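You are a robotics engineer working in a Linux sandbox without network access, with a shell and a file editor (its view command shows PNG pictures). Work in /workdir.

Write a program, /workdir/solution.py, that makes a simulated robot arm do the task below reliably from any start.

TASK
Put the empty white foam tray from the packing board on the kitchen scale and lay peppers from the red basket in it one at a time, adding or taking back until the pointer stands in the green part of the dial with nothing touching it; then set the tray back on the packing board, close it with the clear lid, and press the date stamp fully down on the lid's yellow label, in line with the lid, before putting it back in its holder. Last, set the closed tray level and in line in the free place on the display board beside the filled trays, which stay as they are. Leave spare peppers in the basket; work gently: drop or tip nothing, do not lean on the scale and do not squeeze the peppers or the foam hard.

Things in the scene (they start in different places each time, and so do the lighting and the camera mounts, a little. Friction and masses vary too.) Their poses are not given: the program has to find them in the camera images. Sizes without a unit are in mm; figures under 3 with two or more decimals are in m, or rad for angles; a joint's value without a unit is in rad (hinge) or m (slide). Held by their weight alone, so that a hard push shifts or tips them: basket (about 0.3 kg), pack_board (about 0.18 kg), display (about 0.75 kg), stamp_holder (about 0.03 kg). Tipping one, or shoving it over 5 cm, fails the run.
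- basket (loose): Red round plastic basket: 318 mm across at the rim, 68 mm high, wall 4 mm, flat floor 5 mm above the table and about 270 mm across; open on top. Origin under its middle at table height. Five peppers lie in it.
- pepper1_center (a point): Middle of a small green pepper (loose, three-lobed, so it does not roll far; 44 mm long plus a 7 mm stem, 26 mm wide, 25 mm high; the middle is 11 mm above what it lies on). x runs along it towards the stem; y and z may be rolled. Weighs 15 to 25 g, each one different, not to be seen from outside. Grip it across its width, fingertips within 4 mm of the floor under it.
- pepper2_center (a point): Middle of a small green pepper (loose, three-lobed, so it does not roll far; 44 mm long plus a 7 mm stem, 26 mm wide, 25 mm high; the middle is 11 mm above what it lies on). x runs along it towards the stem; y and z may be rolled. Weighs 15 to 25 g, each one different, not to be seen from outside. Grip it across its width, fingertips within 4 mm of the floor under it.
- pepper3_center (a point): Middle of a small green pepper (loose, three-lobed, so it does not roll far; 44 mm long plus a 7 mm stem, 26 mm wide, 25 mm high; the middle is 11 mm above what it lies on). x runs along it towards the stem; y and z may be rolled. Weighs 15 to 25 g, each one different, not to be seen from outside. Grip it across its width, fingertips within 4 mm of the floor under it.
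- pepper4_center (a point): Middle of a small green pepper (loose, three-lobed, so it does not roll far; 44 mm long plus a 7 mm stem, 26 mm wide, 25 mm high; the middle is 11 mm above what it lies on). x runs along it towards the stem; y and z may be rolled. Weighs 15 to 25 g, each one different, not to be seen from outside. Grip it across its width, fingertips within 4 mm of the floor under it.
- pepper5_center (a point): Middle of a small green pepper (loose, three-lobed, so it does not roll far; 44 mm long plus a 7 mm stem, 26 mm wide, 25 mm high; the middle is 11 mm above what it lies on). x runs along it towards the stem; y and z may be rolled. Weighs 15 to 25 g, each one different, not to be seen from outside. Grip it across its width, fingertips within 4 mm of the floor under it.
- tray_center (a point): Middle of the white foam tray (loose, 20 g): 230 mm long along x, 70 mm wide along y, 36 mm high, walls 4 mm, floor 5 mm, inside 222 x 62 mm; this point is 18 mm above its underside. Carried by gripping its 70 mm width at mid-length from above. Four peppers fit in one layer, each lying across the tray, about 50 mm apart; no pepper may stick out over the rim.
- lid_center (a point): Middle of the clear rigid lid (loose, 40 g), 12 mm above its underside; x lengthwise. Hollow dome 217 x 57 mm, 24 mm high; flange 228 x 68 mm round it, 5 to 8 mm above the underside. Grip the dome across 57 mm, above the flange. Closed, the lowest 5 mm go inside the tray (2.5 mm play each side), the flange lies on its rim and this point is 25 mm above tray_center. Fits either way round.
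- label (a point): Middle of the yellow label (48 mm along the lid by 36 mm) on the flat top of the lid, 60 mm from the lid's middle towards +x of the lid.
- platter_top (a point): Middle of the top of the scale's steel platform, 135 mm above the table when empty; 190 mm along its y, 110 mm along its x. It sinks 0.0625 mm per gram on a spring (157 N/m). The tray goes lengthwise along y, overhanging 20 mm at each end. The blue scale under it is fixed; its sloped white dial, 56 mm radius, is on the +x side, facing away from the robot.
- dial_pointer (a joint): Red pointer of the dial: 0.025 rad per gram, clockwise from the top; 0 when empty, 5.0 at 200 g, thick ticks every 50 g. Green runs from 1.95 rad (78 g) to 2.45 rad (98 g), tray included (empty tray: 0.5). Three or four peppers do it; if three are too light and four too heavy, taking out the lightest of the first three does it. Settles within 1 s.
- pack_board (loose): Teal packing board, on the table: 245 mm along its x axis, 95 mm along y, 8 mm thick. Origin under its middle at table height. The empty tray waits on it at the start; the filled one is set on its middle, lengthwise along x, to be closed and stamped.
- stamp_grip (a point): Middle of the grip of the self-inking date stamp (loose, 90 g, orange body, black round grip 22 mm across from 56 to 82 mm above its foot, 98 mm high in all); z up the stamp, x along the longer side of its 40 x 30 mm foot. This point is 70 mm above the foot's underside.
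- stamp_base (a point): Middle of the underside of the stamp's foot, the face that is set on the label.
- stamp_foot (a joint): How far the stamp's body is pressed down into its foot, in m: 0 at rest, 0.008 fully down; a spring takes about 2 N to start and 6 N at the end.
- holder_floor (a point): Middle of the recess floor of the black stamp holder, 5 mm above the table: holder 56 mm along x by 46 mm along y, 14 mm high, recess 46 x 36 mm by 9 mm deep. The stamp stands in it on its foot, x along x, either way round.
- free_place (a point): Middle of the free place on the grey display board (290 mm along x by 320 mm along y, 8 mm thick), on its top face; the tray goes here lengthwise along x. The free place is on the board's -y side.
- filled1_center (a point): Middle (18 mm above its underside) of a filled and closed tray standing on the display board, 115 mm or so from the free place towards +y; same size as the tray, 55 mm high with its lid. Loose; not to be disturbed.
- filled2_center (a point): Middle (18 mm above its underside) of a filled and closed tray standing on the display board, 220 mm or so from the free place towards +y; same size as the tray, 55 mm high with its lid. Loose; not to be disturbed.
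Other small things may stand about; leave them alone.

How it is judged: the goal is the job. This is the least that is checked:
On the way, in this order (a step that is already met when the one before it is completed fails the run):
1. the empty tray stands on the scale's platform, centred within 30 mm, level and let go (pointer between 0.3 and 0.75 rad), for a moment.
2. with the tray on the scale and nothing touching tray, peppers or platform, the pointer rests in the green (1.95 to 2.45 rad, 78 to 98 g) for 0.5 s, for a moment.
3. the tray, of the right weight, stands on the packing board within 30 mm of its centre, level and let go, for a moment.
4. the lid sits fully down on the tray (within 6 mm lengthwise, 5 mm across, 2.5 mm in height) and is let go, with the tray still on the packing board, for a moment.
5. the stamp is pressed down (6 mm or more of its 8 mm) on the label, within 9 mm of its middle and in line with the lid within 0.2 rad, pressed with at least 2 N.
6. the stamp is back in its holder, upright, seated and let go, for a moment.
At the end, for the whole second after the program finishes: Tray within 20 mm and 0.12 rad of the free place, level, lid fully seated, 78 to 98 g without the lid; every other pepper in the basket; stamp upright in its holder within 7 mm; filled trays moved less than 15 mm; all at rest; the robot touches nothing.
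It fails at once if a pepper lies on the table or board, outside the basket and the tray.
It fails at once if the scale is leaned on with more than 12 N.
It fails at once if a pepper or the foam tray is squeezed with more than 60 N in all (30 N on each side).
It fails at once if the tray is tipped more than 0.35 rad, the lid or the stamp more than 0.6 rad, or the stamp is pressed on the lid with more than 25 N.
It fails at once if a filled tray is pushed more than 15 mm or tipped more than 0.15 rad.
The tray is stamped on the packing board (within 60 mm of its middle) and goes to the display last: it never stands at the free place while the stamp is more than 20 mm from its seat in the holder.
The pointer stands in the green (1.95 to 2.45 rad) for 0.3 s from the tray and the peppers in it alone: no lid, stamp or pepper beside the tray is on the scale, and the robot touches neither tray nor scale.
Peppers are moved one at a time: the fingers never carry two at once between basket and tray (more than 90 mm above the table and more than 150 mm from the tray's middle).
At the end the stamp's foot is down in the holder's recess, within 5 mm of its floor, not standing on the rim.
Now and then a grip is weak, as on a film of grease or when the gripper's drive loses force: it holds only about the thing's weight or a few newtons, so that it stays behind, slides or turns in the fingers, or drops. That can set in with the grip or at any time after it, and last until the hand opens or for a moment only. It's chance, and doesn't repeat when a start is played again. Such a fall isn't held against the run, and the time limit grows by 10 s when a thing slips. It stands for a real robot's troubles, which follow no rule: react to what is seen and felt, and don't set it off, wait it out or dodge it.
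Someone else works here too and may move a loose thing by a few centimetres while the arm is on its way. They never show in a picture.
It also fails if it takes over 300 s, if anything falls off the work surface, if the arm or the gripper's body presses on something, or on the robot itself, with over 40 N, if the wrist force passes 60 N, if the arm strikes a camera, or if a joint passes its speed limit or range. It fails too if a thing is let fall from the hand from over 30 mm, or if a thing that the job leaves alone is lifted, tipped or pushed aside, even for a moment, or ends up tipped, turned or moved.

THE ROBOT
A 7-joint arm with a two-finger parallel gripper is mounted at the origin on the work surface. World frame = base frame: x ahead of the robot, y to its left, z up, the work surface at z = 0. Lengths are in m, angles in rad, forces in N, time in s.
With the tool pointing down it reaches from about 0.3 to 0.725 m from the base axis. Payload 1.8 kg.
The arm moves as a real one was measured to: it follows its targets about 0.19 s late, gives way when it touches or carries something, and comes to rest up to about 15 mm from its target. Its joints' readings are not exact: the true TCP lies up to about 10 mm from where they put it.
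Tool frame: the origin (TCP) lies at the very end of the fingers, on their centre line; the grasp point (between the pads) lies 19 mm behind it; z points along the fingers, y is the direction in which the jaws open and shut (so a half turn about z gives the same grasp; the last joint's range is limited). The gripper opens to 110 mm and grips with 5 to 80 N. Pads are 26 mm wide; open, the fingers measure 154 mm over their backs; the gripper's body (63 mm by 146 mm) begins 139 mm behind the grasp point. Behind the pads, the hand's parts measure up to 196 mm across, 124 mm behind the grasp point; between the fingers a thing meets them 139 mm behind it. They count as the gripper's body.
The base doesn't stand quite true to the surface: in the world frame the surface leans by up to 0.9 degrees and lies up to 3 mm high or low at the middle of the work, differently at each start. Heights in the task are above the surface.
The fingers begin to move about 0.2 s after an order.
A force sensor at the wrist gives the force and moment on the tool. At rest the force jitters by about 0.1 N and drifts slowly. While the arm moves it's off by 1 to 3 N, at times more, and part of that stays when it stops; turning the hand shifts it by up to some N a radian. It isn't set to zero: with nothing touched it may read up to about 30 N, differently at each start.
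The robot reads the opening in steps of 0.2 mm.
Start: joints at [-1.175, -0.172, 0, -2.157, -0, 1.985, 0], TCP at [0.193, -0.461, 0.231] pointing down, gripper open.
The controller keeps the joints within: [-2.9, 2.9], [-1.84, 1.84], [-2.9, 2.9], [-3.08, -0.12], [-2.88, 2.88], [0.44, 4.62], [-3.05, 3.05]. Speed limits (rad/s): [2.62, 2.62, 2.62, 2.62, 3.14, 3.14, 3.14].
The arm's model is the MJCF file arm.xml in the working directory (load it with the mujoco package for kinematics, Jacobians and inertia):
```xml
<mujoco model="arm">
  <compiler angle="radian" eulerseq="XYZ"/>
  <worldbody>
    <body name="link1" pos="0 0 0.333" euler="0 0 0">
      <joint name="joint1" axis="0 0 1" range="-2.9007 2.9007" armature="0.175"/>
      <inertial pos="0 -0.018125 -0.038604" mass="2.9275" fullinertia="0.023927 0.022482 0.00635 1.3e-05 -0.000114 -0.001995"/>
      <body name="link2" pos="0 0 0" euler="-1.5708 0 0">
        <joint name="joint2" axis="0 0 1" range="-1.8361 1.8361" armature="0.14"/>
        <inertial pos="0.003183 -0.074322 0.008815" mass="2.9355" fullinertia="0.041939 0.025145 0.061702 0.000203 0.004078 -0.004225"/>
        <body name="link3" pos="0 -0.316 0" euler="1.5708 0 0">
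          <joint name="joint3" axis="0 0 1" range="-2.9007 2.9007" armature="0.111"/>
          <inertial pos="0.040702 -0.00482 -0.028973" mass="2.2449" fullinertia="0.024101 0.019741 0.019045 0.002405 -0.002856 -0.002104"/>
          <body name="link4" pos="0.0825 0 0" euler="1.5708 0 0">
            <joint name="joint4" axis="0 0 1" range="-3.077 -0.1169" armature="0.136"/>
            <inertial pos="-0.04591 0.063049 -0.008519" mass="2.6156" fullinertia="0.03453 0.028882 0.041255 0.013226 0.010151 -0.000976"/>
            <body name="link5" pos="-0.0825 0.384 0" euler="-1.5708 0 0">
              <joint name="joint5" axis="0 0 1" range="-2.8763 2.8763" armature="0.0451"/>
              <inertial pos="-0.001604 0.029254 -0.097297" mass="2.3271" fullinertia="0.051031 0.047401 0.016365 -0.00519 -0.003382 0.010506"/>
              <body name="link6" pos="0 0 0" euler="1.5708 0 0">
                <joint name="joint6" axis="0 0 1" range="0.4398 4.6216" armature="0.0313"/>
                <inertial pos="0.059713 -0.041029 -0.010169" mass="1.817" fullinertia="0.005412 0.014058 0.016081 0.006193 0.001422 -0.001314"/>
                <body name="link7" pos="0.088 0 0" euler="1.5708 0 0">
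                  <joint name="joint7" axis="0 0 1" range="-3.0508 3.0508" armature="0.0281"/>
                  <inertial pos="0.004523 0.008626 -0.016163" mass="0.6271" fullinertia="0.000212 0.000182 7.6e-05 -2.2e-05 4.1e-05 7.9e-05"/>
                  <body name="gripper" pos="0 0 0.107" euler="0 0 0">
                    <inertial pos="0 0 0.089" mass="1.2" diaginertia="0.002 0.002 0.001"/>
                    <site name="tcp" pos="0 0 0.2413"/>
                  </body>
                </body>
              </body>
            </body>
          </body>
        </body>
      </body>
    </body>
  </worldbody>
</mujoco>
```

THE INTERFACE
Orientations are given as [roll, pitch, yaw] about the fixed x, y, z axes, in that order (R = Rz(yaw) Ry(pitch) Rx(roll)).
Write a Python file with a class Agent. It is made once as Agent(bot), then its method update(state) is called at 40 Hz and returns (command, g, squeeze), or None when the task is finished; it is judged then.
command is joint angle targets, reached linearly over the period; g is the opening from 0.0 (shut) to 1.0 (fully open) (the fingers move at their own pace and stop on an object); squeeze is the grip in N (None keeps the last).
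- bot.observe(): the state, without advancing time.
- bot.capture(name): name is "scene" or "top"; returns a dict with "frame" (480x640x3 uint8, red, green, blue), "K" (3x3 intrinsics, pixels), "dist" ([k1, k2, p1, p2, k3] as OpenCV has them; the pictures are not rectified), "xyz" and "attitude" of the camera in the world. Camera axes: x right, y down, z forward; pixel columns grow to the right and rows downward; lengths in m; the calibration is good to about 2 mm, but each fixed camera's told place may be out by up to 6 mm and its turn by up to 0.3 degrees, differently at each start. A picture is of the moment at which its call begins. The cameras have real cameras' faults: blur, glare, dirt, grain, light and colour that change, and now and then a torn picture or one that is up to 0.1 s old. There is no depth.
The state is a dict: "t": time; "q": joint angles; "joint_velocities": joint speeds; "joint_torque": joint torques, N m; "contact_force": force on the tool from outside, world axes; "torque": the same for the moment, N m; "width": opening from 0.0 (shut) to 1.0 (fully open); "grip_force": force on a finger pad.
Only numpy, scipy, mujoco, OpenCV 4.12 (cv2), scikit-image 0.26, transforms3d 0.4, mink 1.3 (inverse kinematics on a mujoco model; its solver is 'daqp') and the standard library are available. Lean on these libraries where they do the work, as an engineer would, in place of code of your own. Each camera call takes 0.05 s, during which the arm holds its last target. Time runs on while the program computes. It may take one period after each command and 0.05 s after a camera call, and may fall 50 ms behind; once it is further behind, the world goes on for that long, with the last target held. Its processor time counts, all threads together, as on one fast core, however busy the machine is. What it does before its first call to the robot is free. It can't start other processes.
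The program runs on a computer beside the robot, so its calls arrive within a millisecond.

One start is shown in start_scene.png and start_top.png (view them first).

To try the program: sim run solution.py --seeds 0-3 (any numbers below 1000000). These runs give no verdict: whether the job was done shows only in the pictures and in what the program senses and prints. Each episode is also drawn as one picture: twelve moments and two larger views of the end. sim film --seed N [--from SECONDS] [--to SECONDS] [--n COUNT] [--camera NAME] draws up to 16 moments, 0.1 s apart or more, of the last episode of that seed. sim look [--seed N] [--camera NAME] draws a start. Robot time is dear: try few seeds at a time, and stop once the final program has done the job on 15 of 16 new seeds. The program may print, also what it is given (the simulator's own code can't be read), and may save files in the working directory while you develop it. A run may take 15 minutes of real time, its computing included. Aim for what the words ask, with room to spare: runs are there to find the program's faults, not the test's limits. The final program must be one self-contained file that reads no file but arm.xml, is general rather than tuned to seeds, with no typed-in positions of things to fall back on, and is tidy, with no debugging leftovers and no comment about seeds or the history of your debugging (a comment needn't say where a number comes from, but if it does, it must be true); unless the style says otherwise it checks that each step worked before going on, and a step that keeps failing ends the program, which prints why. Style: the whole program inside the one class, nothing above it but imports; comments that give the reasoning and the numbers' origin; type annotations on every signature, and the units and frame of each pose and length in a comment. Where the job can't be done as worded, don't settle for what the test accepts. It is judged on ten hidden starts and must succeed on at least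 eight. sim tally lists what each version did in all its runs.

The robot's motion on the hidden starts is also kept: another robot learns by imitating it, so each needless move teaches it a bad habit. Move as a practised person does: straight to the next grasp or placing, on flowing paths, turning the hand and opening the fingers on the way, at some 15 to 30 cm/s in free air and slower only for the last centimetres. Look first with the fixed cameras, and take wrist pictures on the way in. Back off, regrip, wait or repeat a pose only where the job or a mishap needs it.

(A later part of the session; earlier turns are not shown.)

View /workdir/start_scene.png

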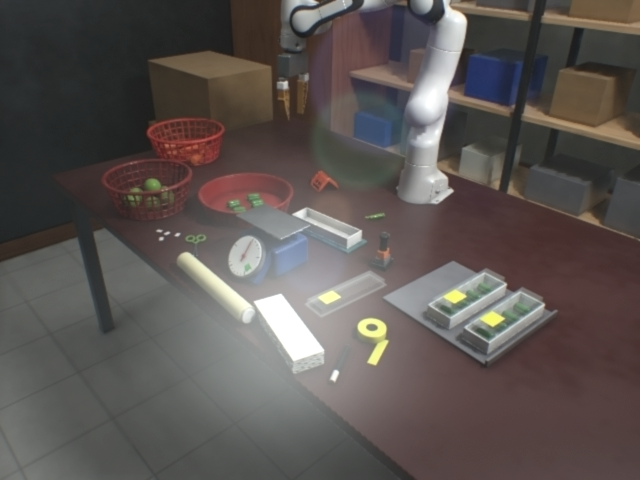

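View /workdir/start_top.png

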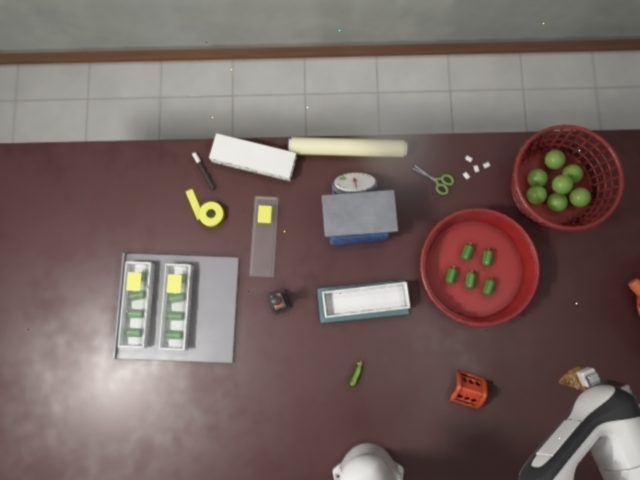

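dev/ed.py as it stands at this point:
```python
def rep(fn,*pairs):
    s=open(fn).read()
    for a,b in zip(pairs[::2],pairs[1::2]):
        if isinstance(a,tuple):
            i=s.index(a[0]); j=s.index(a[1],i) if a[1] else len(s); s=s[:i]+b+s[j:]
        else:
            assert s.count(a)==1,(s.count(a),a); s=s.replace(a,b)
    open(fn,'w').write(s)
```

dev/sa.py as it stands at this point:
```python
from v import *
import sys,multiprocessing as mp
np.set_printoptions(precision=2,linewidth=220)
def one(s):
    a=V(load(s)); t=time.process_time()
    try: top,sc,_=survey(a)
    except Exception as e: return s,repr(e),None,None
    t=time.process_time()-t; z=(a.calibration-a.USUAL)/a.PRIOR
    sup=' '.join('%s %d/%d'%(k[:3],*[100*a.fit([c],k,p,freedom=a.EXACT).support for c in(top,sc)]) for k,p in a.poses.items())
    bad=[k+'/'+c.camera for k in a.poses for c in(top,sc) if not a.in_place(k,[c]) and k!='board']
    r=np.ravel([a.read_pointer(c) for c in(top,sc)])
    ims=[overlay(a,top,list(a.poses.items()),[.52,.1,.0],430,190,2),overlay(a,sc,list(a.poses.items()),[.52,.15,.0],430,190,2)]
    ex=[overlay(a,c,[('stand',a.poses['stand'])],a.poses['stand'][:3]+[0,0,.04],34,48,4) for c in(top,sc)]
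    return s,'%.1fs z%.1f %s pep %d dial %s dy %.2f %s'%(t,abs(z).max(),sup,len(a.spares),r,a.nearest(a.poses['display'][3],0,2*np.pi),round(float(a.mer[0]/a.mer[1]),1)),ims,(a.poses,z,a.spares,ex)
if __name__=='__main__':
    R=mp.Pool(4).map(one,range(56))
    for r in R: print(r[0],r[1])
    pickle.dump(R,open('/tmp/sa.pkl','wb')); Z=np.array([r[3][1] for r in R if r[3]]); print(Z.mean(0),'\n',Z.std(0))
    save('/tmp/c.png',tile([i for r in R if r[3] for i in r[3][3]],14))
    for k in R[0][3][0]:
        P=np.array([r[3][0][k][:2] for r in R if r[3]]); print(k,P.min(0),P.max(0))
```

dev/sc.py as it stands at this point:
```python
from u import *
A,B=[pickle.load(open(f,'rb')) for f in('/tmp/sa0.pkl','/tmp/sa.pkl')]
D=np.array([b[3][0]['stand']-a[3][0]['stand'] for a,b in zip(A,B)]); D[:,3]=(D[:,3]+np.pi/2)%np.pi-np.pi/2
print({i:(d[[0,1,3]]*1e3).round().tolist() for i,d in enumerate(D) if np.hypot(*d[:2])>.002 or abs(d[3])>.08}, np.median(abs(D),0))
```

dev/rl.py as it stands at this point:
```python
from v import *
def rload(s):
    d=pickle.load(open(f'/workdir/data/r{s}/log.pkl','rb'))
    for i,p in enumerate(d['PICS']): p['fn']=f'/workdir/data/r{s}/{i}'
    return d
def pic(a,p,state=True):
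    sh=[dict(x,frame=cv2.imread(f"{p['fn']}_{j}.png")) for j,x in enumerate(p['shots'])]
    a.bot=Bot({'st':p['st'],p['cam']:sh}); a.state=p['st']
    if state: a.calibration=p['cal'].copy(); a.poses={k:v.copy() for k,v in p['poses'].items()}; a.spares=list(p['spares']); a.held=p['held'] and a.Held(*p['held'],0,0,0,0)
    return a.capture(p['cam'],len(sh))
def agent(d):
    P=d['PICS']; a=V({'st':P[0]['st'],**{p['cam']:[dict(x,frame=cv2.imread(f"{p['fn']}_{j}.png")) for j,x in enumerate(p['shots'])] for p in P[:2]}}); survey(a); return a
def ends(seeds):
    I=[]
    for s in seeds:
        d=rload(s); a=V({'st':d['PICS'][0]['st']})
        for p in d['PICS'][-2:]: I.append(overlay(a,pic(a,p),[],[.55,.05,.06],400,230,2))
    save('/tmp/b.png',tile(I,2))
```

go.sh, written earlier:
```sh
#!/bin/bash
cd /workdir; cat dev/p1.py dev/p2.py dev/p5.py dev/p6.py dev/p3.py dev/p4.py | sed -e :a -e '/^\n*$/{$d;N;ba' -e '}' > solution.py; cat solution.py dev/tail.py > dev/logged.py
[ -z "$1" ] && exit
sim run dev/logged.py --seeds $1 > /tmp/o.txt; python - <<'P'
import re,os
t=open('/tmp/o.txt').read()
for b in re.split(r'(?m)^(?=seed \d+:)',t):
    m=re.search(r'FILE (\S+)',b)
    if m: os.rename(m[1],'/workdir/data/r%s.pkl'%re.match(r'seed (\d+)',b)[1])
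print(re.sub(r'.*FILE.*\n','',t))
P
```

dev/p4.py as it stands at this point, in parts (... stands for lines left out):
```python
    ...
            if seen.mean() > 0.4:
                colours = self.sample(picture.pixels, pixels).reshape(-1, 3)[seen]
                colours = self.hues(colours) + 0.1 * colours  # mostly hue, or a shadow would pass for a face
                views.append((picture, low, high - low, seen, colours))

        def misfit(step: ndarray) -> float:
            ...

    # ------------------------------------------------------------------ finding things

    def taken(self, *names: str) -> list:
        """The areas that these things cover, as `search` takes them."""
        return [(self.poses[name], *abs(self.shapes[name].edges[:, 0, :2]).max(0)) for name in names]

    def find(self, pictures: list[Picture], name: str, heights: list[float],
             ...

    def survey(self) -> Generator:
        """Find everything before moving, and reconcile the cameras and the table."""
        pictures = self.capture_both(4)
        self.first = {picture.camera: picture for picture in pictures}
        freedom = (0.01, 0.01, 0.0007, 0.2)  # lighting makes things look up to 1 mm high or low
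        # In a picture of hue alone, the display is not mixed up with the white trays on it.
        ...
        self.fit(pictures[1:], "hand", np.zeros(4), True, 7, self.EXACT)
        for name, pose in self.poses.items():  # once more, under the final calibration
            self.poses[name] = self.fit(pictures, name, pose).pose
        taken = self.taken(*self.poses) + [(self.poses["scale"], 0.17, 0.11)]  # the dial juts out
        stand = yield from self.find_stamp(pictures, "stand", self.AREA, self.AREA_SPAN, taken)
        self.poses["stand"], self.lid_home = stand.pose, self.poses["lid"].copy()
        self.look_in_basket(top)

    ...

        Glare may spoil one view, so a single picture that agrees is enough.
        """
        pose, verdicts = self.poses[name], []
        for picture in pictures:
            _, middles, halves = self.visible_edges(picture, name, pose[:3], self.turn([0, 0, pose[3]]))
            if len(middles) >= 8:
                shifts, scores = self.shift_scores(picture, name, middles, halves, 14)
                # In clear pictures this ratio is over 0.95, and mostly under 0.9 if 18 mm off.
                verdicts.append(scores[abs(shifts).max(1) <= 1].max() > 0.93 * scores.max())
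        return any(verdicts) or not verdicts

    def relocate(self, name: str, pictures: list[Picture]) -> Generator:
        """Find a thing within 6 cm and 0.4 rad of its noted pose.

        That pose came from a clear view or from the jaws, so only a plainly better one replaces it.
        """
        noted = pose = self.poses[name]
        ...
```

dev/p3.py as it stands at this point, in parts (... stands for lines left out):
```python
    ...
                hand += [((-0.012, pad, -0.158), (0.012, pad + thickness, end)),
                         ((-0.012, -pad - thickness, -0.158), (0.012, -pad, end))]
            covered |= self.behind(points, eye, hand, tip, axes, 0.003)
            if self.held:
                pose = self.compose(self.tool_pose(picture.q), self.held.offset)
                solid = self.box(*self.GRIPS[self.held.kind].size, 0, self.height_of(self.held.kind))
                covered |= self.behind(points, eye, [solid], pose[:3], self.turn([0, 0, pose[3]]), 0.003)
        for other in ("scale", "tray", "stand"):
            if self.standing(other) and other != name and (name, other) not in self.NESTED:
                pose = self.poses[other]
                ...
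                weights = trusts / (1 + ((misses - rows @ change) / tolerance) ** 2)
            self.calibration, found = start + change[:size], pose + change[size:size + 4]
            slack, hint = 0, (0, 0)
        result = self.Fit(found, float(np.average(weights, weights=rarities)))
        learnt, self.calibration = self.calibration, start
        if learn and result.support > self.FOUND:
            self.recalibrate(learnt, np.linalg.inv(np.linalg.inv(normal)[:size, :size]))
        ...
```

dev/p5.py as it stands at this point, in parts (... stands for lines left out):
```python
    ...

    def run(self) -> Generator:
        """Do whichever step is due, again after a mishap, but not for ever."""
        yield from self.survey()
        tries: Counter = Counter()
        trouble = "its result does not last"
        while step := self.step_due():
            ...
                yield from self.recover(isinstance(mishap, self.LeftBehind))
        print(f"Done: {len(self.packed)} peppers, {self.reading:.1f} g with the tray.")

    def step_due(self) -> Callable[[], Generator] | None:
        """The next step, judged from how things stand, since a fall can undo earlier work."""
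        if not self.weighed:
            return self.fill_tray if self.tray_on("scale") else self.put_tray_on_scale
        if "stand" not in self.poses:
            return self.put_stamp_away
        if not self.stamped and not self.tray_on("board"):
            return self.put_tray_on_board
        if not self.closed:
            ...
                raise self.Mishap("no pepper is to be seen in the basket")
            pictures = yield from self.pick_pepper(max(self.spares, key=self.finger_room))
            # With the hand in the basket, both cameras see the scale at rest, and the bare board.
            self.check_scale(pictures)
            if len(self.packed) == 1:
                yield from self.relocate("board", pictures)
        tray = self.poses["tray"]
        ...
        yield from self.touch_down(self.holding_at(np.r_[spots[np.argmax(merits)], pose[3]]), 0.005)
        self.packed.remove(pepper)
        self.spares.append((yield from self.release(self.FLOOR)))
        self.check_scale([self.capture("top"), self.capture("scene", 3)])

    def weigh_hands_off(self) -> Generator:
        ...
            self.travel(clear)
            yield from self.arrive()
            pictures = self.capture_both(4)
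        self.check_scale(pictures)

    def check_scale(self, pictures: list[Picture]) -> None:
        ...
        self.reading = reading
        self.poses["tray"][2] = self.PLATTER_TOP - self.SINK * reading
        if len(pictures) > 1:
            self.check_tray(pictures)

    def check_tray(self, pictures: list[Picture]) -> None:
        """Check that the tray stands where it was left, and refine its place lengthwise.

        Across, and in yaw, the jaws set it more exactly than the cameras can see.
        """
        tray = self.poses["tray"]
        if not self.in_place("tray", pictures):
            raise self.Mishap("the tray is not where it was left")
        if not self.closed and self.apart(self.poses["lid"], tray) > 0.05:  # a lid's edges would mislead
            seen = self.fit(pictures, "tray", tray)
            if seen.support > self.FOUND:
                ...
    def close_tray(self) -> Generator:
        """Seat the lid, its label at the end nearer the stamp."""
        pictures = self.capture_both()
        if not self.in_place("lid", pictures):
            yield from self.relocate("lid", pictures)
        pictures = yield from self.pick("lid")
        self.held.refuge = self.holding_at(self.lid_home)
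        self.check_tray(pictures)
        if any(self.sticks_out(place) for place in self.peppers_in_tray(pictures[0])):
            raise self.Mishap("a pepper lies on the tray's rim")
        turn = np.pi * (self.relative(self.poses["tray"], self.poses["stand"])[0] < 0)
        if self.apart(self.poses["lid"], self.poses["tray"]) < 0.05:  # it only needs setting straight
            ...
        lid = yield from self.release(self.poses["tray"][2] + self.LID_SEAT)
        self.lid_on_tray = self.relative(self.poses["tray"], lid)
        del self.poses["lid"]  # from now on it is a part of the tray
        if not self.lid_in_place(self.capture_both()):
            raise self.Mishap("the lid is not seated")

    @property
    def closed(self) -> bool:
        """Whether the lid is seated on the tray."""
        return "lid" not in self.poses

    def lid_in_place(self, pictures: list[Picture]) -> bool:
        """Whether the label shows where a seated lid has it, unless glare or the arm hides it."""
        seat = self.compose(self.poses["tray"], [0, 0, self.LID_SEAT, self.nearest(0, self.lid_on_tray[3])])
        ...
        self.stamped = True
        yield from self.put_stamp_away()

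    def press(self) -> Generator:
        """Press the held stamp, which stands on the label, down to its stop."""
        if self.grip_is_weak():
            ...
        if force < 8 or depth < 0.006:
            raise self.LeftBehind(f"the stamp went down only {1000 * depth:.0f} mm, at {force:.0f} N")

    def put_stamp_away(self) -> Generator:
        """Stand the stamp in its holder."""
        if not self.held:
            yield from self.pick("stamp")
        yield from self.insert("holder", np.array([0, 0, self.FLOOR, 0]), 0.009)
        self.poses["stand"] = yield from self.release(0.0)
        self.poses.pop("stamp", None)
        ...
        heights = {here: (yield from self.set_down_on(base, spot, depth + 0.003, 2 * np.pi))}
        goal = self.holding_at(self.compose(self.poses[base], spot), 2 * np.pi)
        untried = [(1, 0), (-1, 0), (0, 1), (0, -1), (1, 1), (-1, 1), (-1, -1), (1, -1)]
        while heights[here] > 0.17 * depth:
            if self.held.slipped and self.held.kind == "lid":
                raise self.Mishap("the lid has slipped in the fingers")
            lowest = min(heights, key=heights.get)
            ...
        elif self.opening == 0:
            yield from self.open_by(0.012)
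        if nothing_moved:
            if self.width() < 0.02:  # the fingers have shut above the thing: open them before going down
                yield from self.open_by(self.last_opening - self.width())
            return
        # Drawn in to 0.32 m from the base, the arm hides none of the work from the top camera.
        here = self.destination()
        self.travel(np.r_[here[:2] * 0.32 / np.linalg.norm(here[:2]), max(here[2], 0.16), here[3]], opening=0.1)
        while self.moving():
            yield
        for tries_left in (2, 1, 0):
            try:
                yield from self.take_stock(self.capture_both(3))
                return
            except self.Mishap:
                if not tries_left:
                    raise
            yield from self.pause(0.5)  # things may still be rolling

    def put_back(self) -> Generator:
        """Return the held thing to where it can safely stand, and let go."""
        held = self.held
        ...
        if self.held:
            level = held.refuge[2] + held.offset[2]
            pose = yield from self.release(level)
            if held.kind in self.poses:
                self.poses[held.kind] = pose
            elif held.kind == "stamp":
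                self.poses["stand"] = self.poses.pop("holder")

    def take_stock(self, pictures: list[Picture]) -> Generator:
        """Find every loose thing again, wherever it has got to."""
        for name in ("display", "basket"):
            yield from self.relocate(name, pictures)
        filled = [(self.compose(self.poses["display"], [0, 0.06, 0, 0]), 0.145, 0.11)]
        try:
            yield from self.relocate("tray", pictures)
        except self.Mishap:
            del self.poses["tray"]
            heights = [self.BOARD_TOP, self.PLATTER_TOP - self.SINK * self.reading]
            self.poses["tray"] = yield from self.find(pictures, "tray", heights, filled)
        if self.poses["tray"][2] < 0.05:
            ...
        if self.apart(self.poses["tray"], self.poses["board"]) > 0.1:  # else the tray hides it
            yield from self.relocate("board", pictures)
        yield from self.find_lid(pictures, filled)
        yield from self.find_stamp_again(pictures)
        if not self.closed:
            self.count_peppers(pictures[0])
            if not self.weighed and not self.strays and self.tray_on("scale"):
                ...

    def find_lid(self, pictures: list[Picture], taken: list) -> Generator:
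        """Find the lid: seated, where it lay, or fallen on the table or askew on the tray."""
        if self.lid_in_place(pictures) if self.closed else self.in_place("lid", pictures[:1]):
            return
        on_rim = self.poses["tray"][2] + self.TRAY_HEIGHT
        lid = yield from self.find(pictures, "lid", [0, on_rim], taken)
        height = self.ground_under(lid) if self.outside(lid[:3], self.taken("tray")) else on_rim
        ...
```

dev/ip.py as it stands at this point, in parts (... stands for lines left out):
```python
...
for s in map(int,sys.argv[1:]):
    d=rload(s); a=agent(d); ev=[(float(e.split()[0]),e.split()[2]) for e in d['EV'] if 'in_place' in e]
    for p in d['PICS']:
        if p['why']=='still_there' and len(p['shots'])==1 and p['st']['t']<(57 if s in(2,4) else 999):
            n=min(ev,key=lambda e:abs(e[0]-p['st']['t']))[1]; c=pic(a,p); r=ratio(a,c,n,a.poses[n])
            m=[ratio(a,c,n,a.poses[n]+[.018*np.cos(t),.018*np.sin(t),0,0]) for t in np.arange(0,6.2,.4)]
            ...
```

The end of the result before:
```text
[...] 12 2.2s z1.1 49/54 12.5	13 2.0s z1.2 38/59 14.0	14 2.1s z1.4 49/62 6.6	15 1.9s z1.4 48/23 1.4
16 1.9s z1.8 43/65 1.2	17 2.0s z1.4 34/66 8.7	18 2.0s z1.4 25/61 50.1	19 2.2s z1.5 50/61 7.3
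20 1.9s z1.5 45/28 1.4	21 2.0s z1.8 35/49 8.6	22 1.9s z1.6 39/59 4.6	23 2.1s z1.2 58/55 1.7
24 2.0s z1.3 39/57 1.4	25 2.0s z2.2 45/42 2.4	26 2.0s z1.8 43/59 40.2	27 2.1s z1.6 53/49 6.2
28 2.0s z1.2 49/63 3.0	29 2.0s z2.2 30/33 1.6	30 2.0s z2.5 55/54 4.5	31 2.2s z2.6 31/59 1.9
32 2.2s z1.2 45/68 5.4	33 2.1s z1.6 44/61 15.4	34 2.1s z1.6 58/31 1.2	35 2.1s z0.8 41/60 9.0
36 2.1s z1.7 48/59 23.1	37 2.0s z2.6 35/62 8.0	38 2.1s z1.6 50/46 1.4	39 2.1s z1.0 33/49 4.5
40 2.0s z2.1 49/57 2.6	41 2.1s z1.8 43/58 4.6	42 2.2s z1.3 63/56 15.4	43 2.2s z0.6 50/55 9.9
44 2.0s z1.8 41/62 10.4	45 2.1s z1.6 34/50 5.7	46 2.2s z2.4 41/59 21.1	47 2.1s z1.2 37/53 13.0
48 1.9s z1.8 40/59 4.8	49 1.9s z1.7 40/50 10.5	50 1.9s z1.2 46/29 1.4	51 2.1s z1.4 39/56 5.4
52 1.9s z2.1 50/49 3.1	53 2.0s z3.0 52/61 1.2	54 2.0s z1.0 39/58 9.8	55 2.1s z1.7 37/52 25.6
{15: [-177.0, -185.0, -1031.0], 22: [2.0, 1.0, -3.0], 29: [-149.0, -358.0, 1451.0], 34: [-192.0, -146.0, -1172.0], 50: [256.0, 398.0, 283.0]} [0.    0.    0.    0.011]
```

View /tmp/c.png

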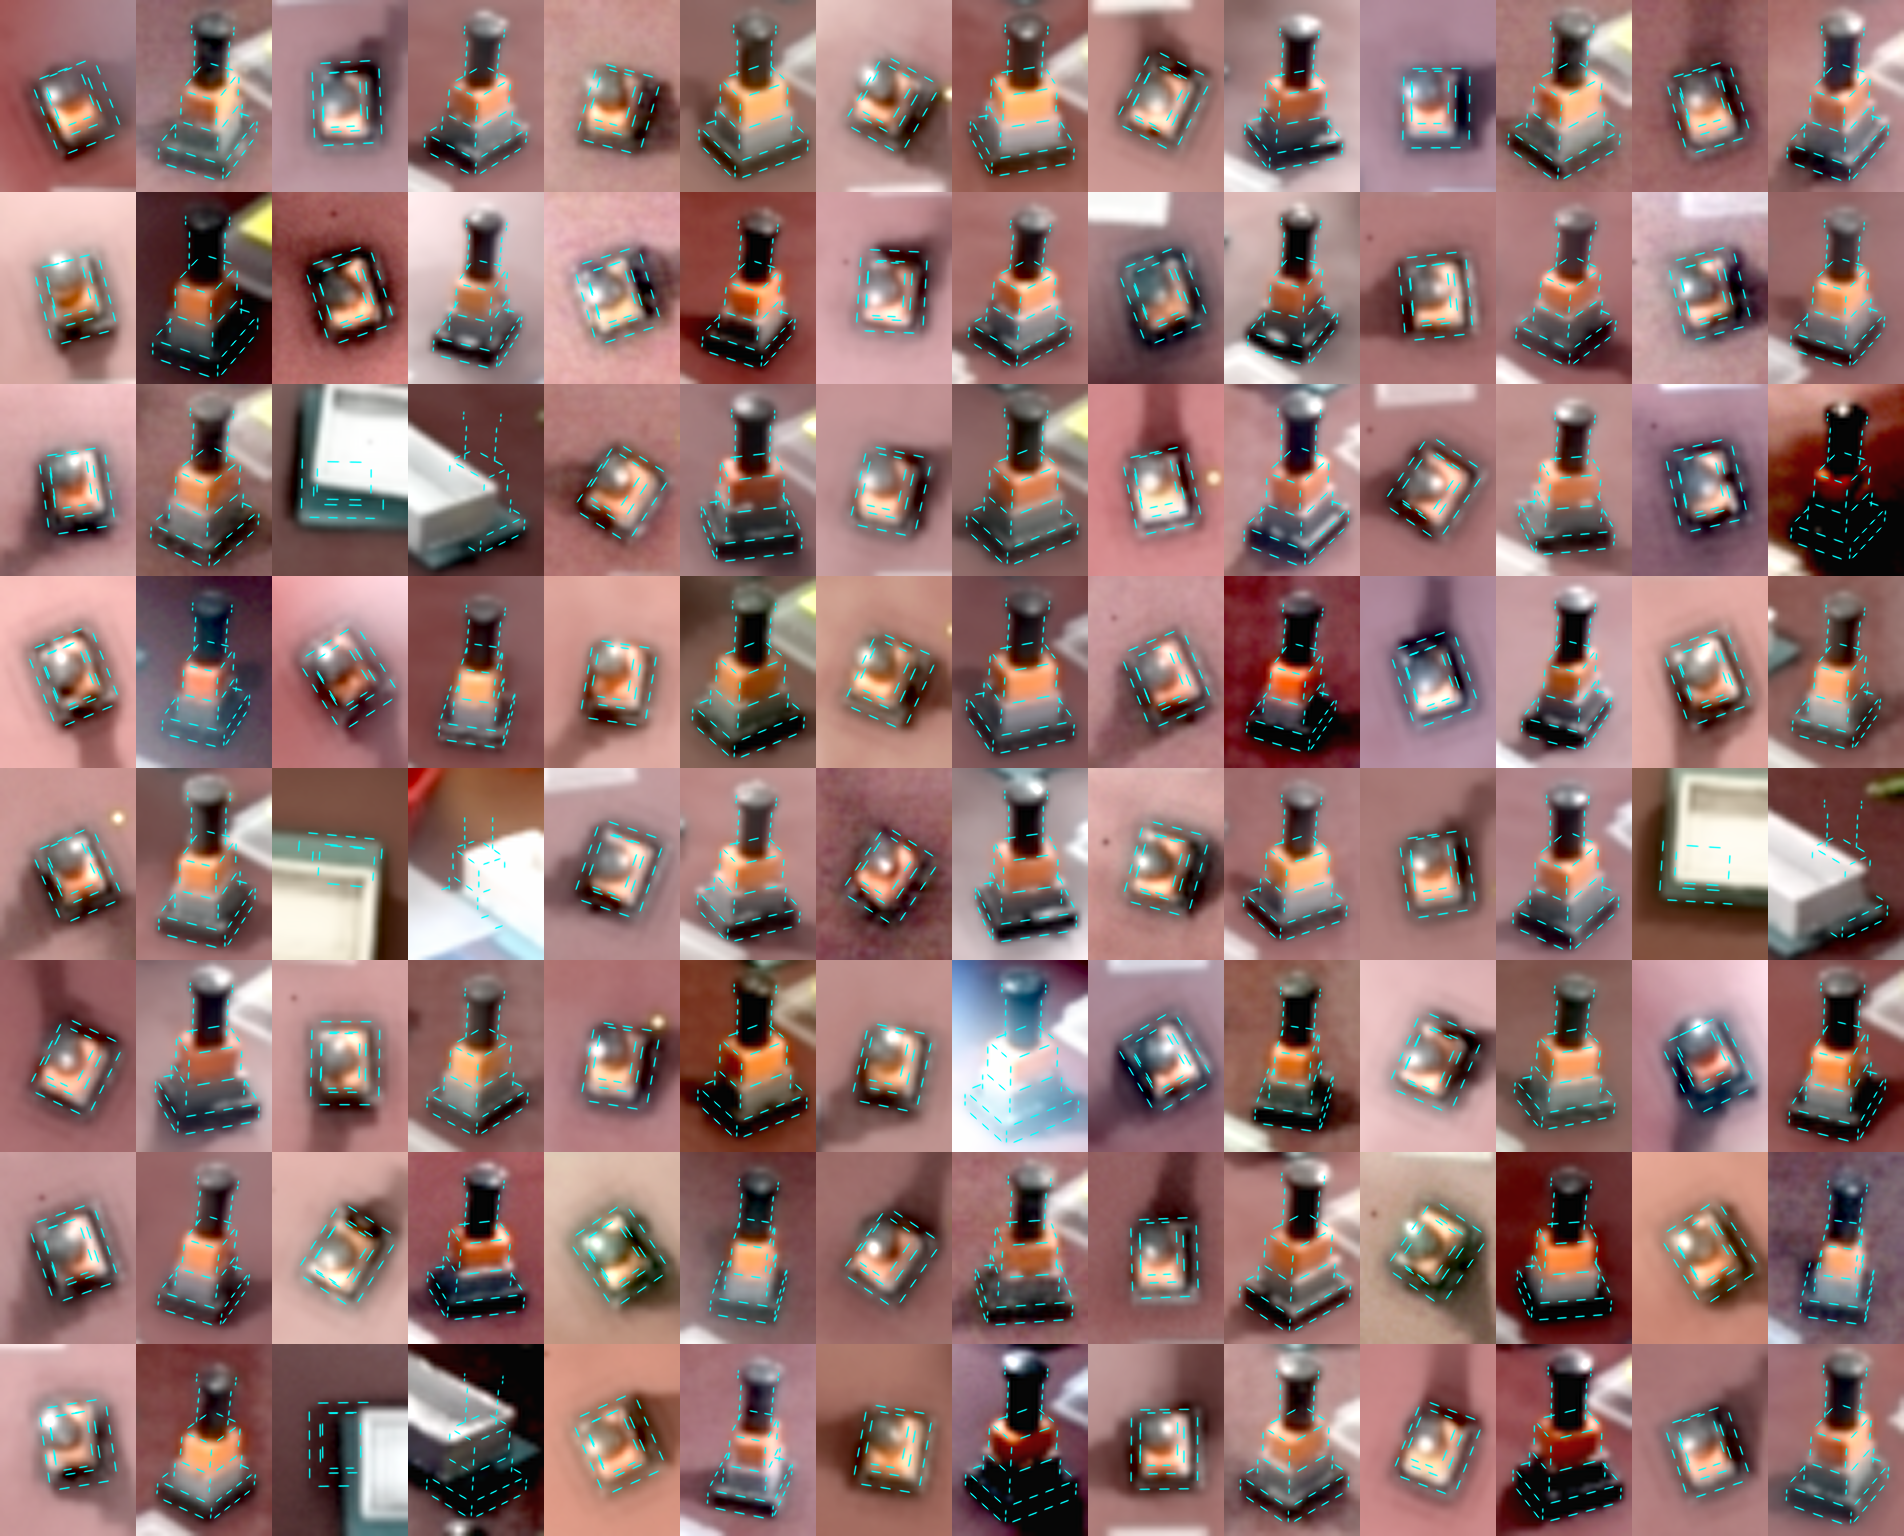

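```bash
cd /workdir/dev && export OMP_NUM_THREADS=1 && cat > /tmp/e.py <<'E'
import sys; sys.path.insert(0,'.')
from ed import rep
rep('p4.py','''    def taken(self, *names: str) -> list:
        """The areas that these things cover, as `search` takes them."""
        return [(self.poses[name], *abs(self.shapes[name].edges[:, 0, :2]).max(0)) for name in names]''','''    def taken(self, *names: str, margin: float = 0.0) -> list:
        """The areas that these things cover, grown by `margin` (m), as `outside` takes them."""
        return [(self.poses[name], *abs(self.shapes[name].edges[:, 0, :2]).max(0) + margin) for name in names]''',
'taken = self.taken(*self.poses) + [(self.poses["scale"], 0.17, 0.11)]','taken = self.taken(*self.poses, margin=0.025) + [(self.poses["scale"], 0.17, 0.11)]',
'''                views.append((picture, low''','''                ramps = (pixels - (low + high) / 2).reshape(-1, 2)[seen]
                rim = (abs(ramps) > (high - low) / 2 - 4).any(1)  # the ground shows how glare slopes
                slopes = self.regress([*ramps[rim].T, np.ones(rim.sum())], colours[rim])[1][:2]
                colours -= ramps @ slopes
                views.append((picture, low''')
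E
python /tmp/e.py; python sa.py | sed 's/dial.*dy/dy/' | awk '{print $1,$2,$3,$17,$22}' | head -56 | paste - - - -; python sc.py
```

View /tmp/c.png

```text
0 2.1s z1.8 31/57 1.4	1 2.0s z1.7 56/70 68.1	2 2.0s z2.0 50/72 2.6	3 2.0s z1.7 48/61 1.1
4 2.1s z1.8 54/60 36.3	5 2.0s z1.4 38/60 5.1	6 2.0s z1.6 37/60 56.2	7 2.1s z1.6 47/57 23.8
8 2.0s z1.4 41/55 170.1	9 1.9s z1.4 49/54 12.0	10 2.0s z1.6 51/70 16.4	11 2.0s z1.0 38/58 77.4
12 2.0s z1.1 47/54 23.9	13 1.9s z1.2 38/59 17.7	14 2.2s z1.4 48/63 7.1	15 2.2s z1.4 43/58 3.8
16 2.0s z1.8 43/64 9.0	17 2.2s z1.4 36/66 11.1	18 2.1s z1.4 38/62 90.3	19 2.0s z1.5 47/62 12.8
20 1.9s z1.5 44/28 1.4	21 1.9s z1.8 44/54 31.2	22 2.1s z1.6 39/61 6.0	23 1.9s z1.2 57/58 9.9
24 1.8s z1.3 44/65 2.3	25 2.0s z2.2 47/41 6.8	26 2.1s z1.8 40/59 40.2	27 2.0s z1.6 50/55 42.2
28 2.0s z1.2 51/61 29.4	29 1.9s z2.2 3/0 1.7	30 2.1s z2.5 56/55 11.8	31 1.9s z2.6 31/59 7.2
32 1.9s z1.2 44/67 5.4	33 2.0s z1.6 44/62 47.1	34 2.2s z1.6 47/55 3.0	35 2.0s z0.8 43/60 24.8
36 2.0s z1.7 51/61 72.6	37 2.0s z2.6 34/61 8.0	38 2.1s z1.6 51/47 5.2	39 2.0s z1.0 35/50 7.4
40 1.8s z2.1 50/55 4.7	41 2.0s z1.8 42/57 4.6	42 2.1s z1.3 57/55 32.7	43 1.9s z0.6 54/55 17.2
44 1.9s z1.8 39/63 10.4	45 2.1s z1.6 32/51 20.8	46 2.1s z2.4 39/62 21.1	47 2.0s z1.2 34/53 18.9
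48 2.1s z1.8 39/57 26.5	49 2.0s z1.7 44/51 20.1	50 2.1s z1.2 46/39 2.2	51 2.0s z1.4 44/56 18.5
52 2.1s z2.1 53/49 19.2	53 2.0s z3.0 53/60 6.3	54 2.0s z1.0 42/57 64.1	55 2.0s z1.7 41/54 58.0
{22: [7.0, 5.0, -10.0], 29: [31.0, -357.0, 1054.0], 50: [411.0, 540.0, 244.0]} [0.    0.    0.    0.012]
```

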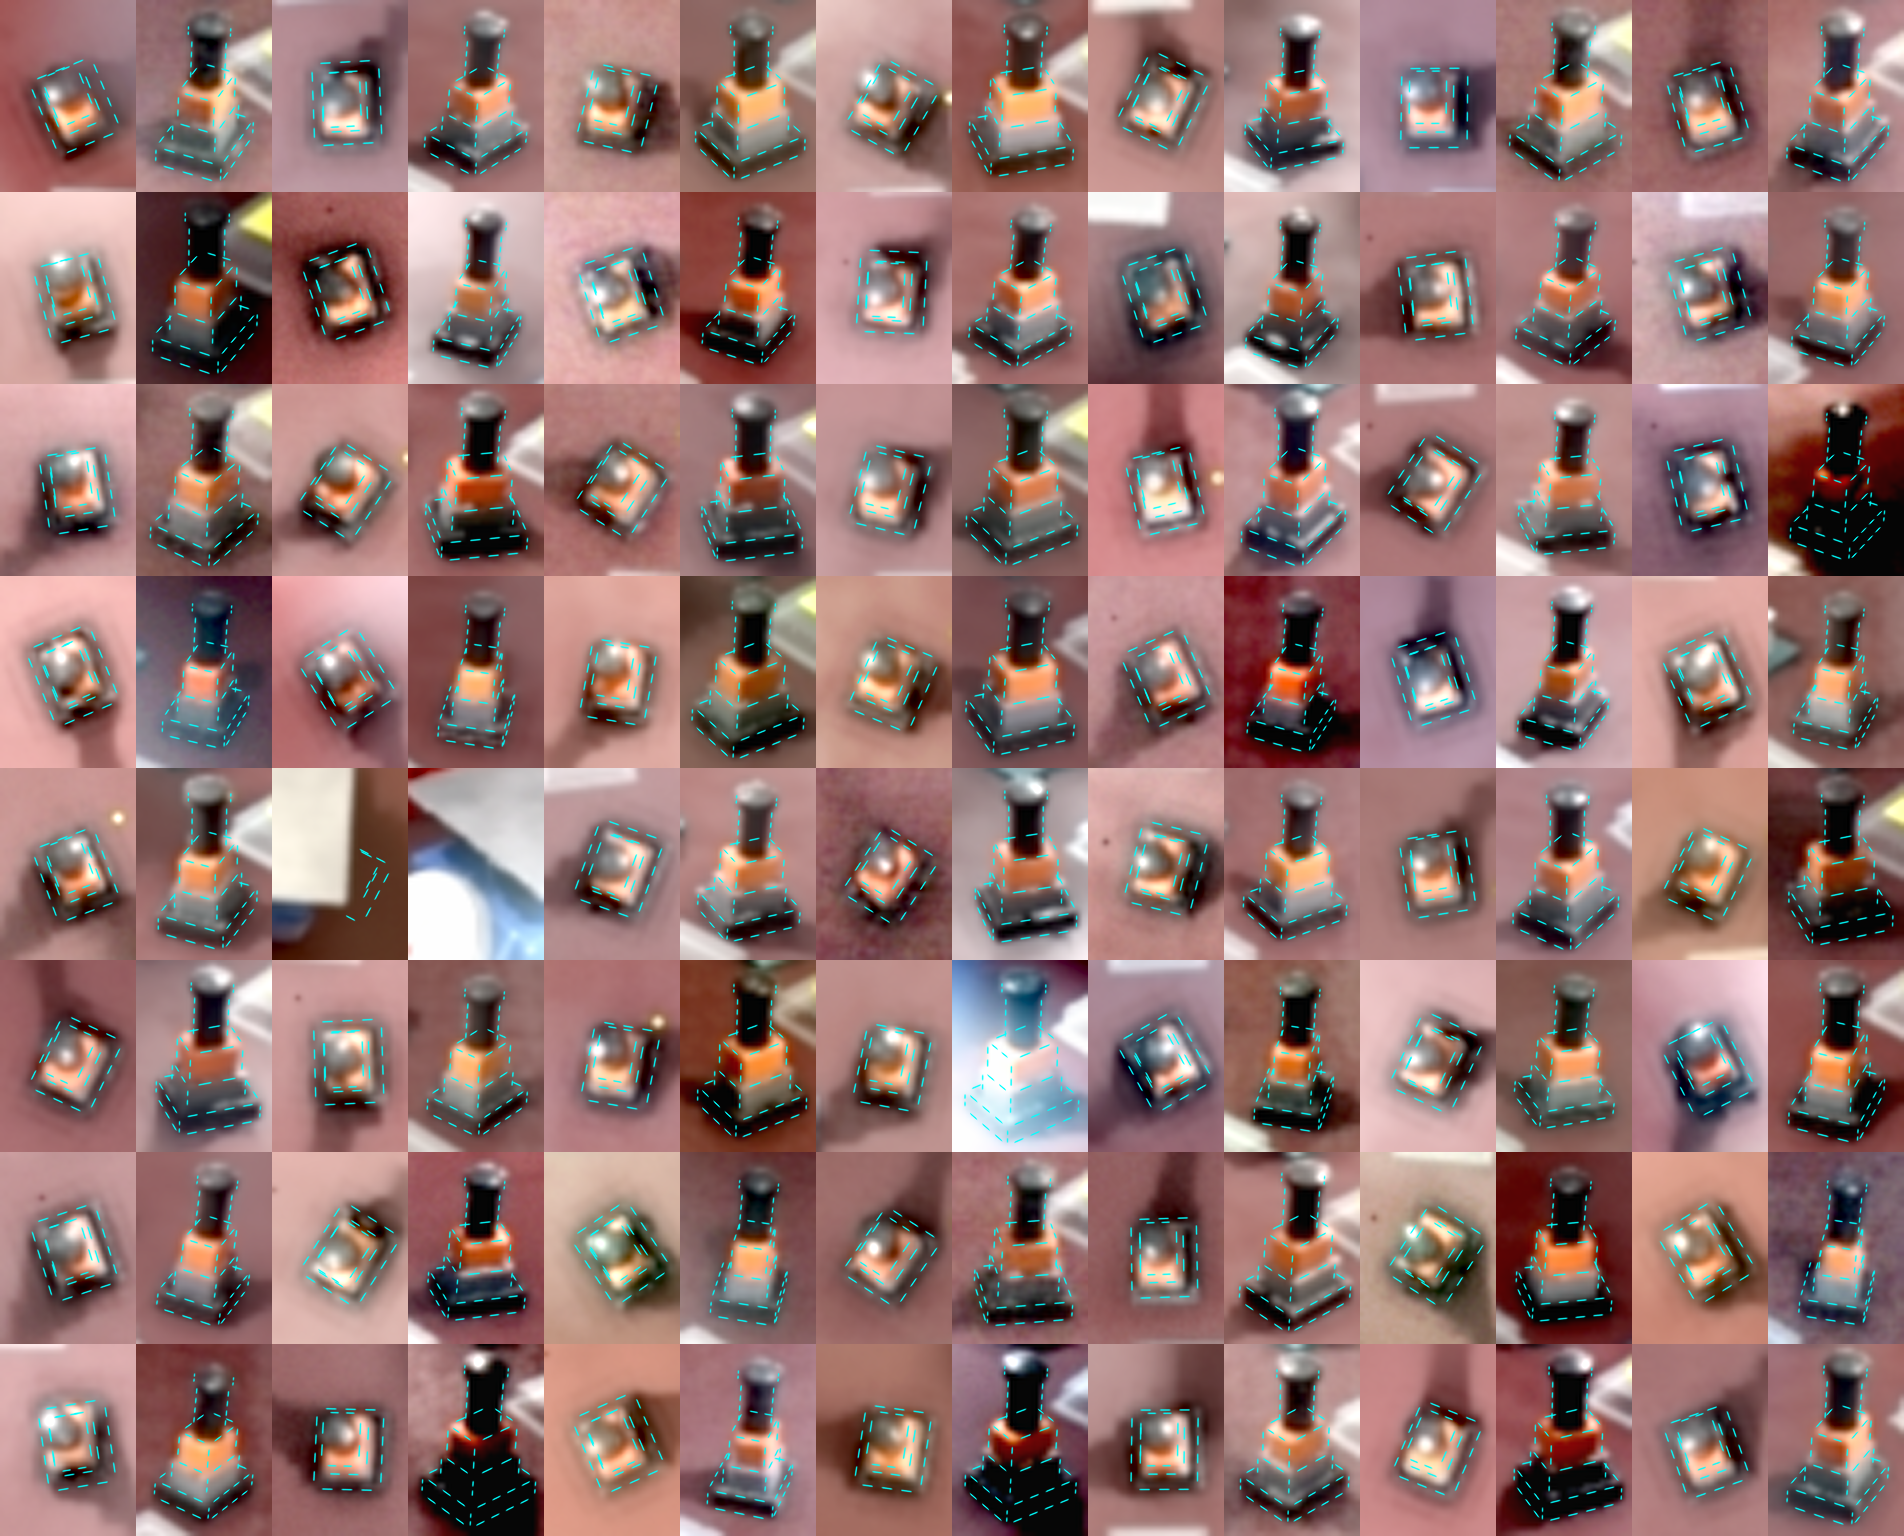

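```bash
cd /workdir/dev && export OMP_NUM_THREADS=1 && cat > /tmp/e.py <<'E'
import sys; sys.path.insert(0,'.')
from ed import rep
rep('p3.py','''        result = self.Fit(found, float(np.average(weights, weights=rarities)))
''','''        result = self.Fit(found, weights @ rarities / max(sum(rarities), 8))  # a few edges prove little
''')
rep('p4.py','''        pictures = self.capture_both(4)
        self.first''','''        self.shapes, self.poses = self.make_shapes(), {}
        self.calibration, self.information = self.USUAL.copy(), np.diag(self.PRIOR ** -2.0)
        pictures = self.capture_both(4)
        self.first''','''        self.poses["stand"], self.lid_home''','''        if stand.support < 0.75 * self.FOUND:  # its black edges show poorly
            raise self.Mishap("the stamp cannot be found")
        self.poses["stand"], self.lid_home''',
('        pose, verdicts = self.poses[name], []','    def relocate'),'''        pose, verdicts = self.poses[name], []
        if name == "tray" and self.closed and self.shows_label(pictures, self.seated_lid()):
            return True  # the lid blurs the tray's own edges
        for picture in pictures:
            _, middles, halves = self.visible_edges(picture, name, pose[:3], self.turn([0, 0, pose[3]]))
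            if len(middles) >= 8:
                shifts, scores = self.shift_scores(picture, name, middles, halves, 14)
                near = np.linalg.norm(shifts, axis=1) <= (2 if picture.camera == "top" else 1.5)  # about 6 mm
                # The lid's long edges still fit when it is moved along them, so its test is the keenest.
                verdicts.append(scores[near].max() > (0.93 if name == "lid" else 0.83) * scores.max())
        return any(verdicts) or not verdicts

''')
rep('p5.py','''        yield from self.survey()
        tries''','''        yield from self.persist(self.survey)
        tries''',
'''    def step_due(''','''    def persist(self, look: Callable[[], Generator]) -> Generator:
        """Look up to four times, since glare passes and fallen things take time to settle."""
        for _ in range(3):
            try:
                return (yield from look())
            except self.Mishap:
                yield from self.pause(0.7)
        yield from look()

    def step_due(''',
'''        if "stand" not in self.poses:
            return self.put_stamp_away
''','''        if "stand" not in self.poses and (self.stamped or not self.closed or not self.tray_on("board")):
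            return self.put_stamp_away
''',
'self.check_scale(pictures)\n            if len','yield from self.check_scale(pictures)\n            if len',
'        self.check_scale([self.capture("top")','        yield from self.check_scale([self.capture("top")',
'''        self.check_scale(pictures)

    def check_scale(self, pictures: list[Picture]) -> None:''','''        yield from self.check_scale(pictures)

    def check_scale(self, pictures: list[Picture]) -> Generator:''',
'''                self.check_scale(pictures)
''','''                yield from self.check_scale(pictures)
''',
'''            self.check_tray(pictures)

    def check_tray(self, pictures: list[Picture]) -> None:''','''            yield from self.check_tray(pictures)

    def check_tray(self, pictures: list[Picture]) -> Generator:''',
'''            raise self.Mishap("the tray is not where it was left")
        if not self.closed and''','''            yield from self.relocate("tray", pictures)
            if self.apart(self.poses["tray"], tray) > 0.010:
                raise self.Mishap("the tray is not where it was left")
        elif not self.closed and''',
'''        self.check_tray(pictures)
        if any(''','''        yield from self.check_tray(pictures)
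        if any(''',
'''        if not self.in_place("lid", pictures):
            yield from self.relocate("lid", pictures)
''','''        if not self.in_place("lid", pictures[:1]):
            yield from self.relocate("lid", pictures)
''',
'''        if not self.lid_in_place(self.capture_both()):
            raise self.Mishap("the lid is not seated")
''','',
('    def lid_in_place','    def press('),'''    def seated_lid(self) -> ndarray:
        """The lid's pose on the closed tray."""
        return self.compose(self.poses["tray"], self.lid_on_tray)

    def stamp_label(self) -> Generator:
        """Press the stamp on the label, in line with the lid."""
        if not self.held:
            pictures = yield from self.pick("stand" if "stand" in self.poses else "stamp")
            if "stand" in self.poses:
                self.poses["holder"] = self.poses.pop("stand")
                if self.shows_label(pictures, self.seated_lid()) is False:
                    raise self.Mishap("the lid is not where it was left")
        height = yield from self.set_down_on("tray", self.label_of(self.lid_on_tray), 0.007)
        if height > 0.002 and not self.held.slipped and not self.lid_doubted:  # a second opinion on the lid
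            self.lid_doubted = True
            self.poses["lid"] = self.seated_lid() + [0, 0, 0.0025, 0]
            raise self.LeftBehind(f"the label stands {1000 * height:.0f} mm too high")
        if self.held.slipped or self.grip_is_weak():
            yield from self.regrip_stamp()
        if not (yield from self.press()):
            yield from self.regrip_stamp()
            if not (yield from self.press()):
                raise self.Mishap("the stamp does not go fully down")
        self.stamped = True

    def regrip_stamp(self) -> Generator:
        """Let a stamp that has slipped stand up on the label, between the fingers, and grip it anew."""
        level = self.label_of(self.seated_lid())[2]
        pose, self.held = self.held_pose(), None
        yield from self.open_by(0.010)
        self.queue([0, 0, level + self.GRIPS["stamp"].height - self.destination()[2], 0], 0.1, 0.25)
        pose[2] = level
        self.poses["stamp"] = pose
        pictures = yield from self.grip("stamp")
        seen = self.fit_faces(pictures, "stamp", pose, False)  # it may have slid along the pads
        pose[:2] = seen.pose[:2] if seen.support > self.FOUND else pose[:2]
        self.hold("stamp", pose)

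''',
('    def press(','    def put_stamp_away'),'''    def press(self) -> Generator[None, None, bool]:
        """Press the held stamp, which stands on the label; returns whether it reached its stop."""
        start, trim, force = self.tool_pose()[2], self.trim, 0.0
        self.queue([0, 0, -0.026, 0], 1.2, 0.15)  # its 8 mm, and what the soft arm gives way
        while self.moving() and force < 10 and not self.grip_is_weak():  # N: past the spring's 6, far from 25
            yield
            force = min(self.forces[-1][2], self.forces[-2][2]) - self.unloaded
        self.brake(0.05)
        for _ in range(8):  # 0.2 s for the ink
            yield
        self.trim = trim
        if force > 8 and start - self.tool_pose()[2] > 0.006:
            return True
        self.halt()
        return False

''',
'''        self.check_tray(pictures)
        if not self.lid_in_place(pictures):
            raise self.Mishap("the lid is not seated")
''','''        yield from self.check_tray(pictures)
        if self.shows_label(pictures, self.seated_lid()) is False:
            raise self.Mishap("the lid is not where it was left")
''',
'''        while heights[here] > 0.17 * depth:
''','''        while heights[here] > 0.17 * depth - 0.003 * self.grip_is_weak():  # weak fingers slide on by 3 mm or more
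''',
'''        if self.held:
            yield from self.put_back()
        elif''','''        if self.held:
            # Once lifted the stamp stays in the hand: it topples unless it is set down with care.
            if self.held.kind != "stamp" or np.linalg.norm(self.destination() - self.held.refuge) < 0.008:
                yield from self.put_back()
        elif''',
'''            if self.width() < 0.02:''','''            if not self.held and self.width() < 0.02:''',
('        self.travel(np.r_[here[:2] * 0.32','    def put_back'),'''        self.travel(np.r_[here[:2] * 0.32 / np.linalg.norm(here[:2]), max(here[2], 0.16), here[3]],
                    opening=None if self.held else 0.1)
        while self.moving():
            yield
        yield from self.persist(self.take_stock)

''',
('            if held.kind in self.poses:','    def take_stock'),'''            if held.kind == "stamp" and self.apart(pose, self.poses["holder"]) < 0.01:
                self.poses["stand"] = self.poses.pop("holder")
            elif held.kind in self.poses:
                self.poses[held.kind] = pose

''',
'''    def take_stock(self, pictures: list[Picture]) -> Generator:
        """Find every loose thing again, wherever it has got to."""
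''','''    def take_stock(self) -> Generator:
        """Find every loose thing again, wherever it has got to."""
        pictures = self.capture_both(3)
''','''        yield from self.find_stamp_again(pictures)
''','''        if not self.held:
            yield from self.find_stamp_again(pictures)
''',
'''        if self.lid_in_place(pictures) if self.closed else self.in_place("lid", pictures[:1]):
            return
''','''        if self.closed and self.shows_label(pictures, self.seated_lid()) is not False:
            return
        if not self.closed and self.in_place("lid", pictures[:1]):
            return
''')
E
python /tmp/e.py; ./go.sh; python sa.py | sed 's/dial.*dy/dy/' | awk '{print $1,$2,$3,$17,$22}' | sed -n '30p'; python sc.py
cat > ip.py <<'E'
from rl import *
import sys,multiprocessing as mp
from collections import defaultdict
def one(s):
    d=rload(s); a=V({'st':d['PICS'][0]['st']}); a.lid_on_tray=np.array([0,0,.031,0]); O=[]; P=d['PICS']; pic(a,P[0]); pic(a,P[1]); st=P[2]['poses']['stand']
    ev=[(float(e.split()[0]),e.split()[2]) for e in d['EV'] if 'in_place' in e]
    for p in P[2:]:
        c=pic(a,p); names=[]
        if p['why']=='still_there' and len(p['shots'])==1: names=[min(ev,key=lambda e:abs(e[0]-p['st']['t']))[1]]
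        elif p['why']=='grip' and c.camera=='top': names=[n for n in('tray','lid') if n in a.poses and a.apart(a.poses[n],a.tool_pose())>.15]
        if a.closed and a.standing('tray'):
            r=[a.shows_label([c],a.compose(a.poses['tray'],[0,0,.031,y])) for y in(0,np.pi)]; k=int(a.relative(a.poses['tray'],st)[0]<0) if a.poses['tray'][1]<.2 else int(bool(r[1]) or r[1] is None and not r[0]); a.lid_on_tray[3]=np.pi*k
            O.append(('label '+p['why']+c.camera,s,p['st']['t'],r[k] is not False,np.mean([bool(a.shows_label([c],a.seated_lid()+[.018*np.cos(t),.018*np.sin(t),0,0])) for t in np.arange(0,6.2,.8)])))
        for n in names:
            q=a.poses[n]; r=a.in_place(n,[c]); m=[]
            for t in np.arange(0,6.2,.8): a.poses[n]=q+[.018*np.cos(t),.018*np.sin(t),0,0]; m.append(a.in_place(n,[c]))
            a.poses[n]=q; O.append((n+c.camera,s,p['st']['t'],r,np.mean(m)))
    return O
R=defaultdict(list)
for O in mp.Pool(4).map(one,list(map(int,sys.argv[1:]))):
    for o in O: R[o[0]].append(o[1:])
for k,v in sorted(R.items()): print(k,len(v),'missed %.2f'%np.mean([x[3] for x in v]),'alarms',['%d@%.0f'%x[:2] for x in v if not x[2]])
E
python ip.py 2 3 4 5 7 8 9 11 14 16 17 19
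```

```text
unused {'Grip', 'CREEP'}
29 2.2s z2.2 35/23 1.7
{22: [7.0, 5.0, -10.0], 29: [-359.0, -252.0, -386.0], 50: [411.0, 540.0, 244.0]} [0.    0.    0.    0.012]
basketscene 46 missed 0.45 alarms []
boardscene 12 missed 0.01 alarms []
displayscene 6 missed 0.04 alarms []
holderscene 6 missed 0.02 alarms []
label add_peppertop 3 missed 0.00 alarms ['2@24']
label close_trayscene 7 missed 0.00 alarms []
label close_traytop 7 missed 0.00 alarms []
label gripscene 24 missed 0.01 alarms ['2@27', '2@33', '2@34', '2@42', '2@49']
label griptop 24 missed 0.01 alarms ['2@27', '2@33', '2@33', '2@41']
label put_tray_on_displayscene 6 missed 0.00 alarms []
label put_tray_on_displaytop 6 missed 0.00 alarms []
label recoverscene 14 missed 0.00 alarms ['2@58']
label recovertop 14 missed 0.00 alarms ['2@58']
label stamp_labelscene 8 missed 0.00 alarms ['2@51']
label stamp_labeltop 8 missed 0.00 alarms []
label still_therescene 47 missed 0.00 alarms ['2@26', '2@32', '2@41', '2@46']
label still_theretop 6 missed 0.00 alarms []
label updatescene 10 missed 0.00 alarms []
label updatetop 10 missed 0.00 alarms []
label weigh_hands_offscene 2 missed 0.00 alarms ['2@46']
lidscene 18 missed 0.01 alarms ['8@35', '8@40', '9@51']
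lidtop 76 missed 0.01 alarms ['2@5', '2@11', '2@18', '3@5', '3@11', '3@18', '3@18', '3@24', '3@32', '3@38', '3@39', '3@45']
standscene 18 missed 0.02 alarms ['17@54', '17@61', '17@69', '17@76']
trayscene 50 missed 0.09 alarms []
traytop 77 missed 0.02 alarms ['11@46', '11@53', '11@67']
```

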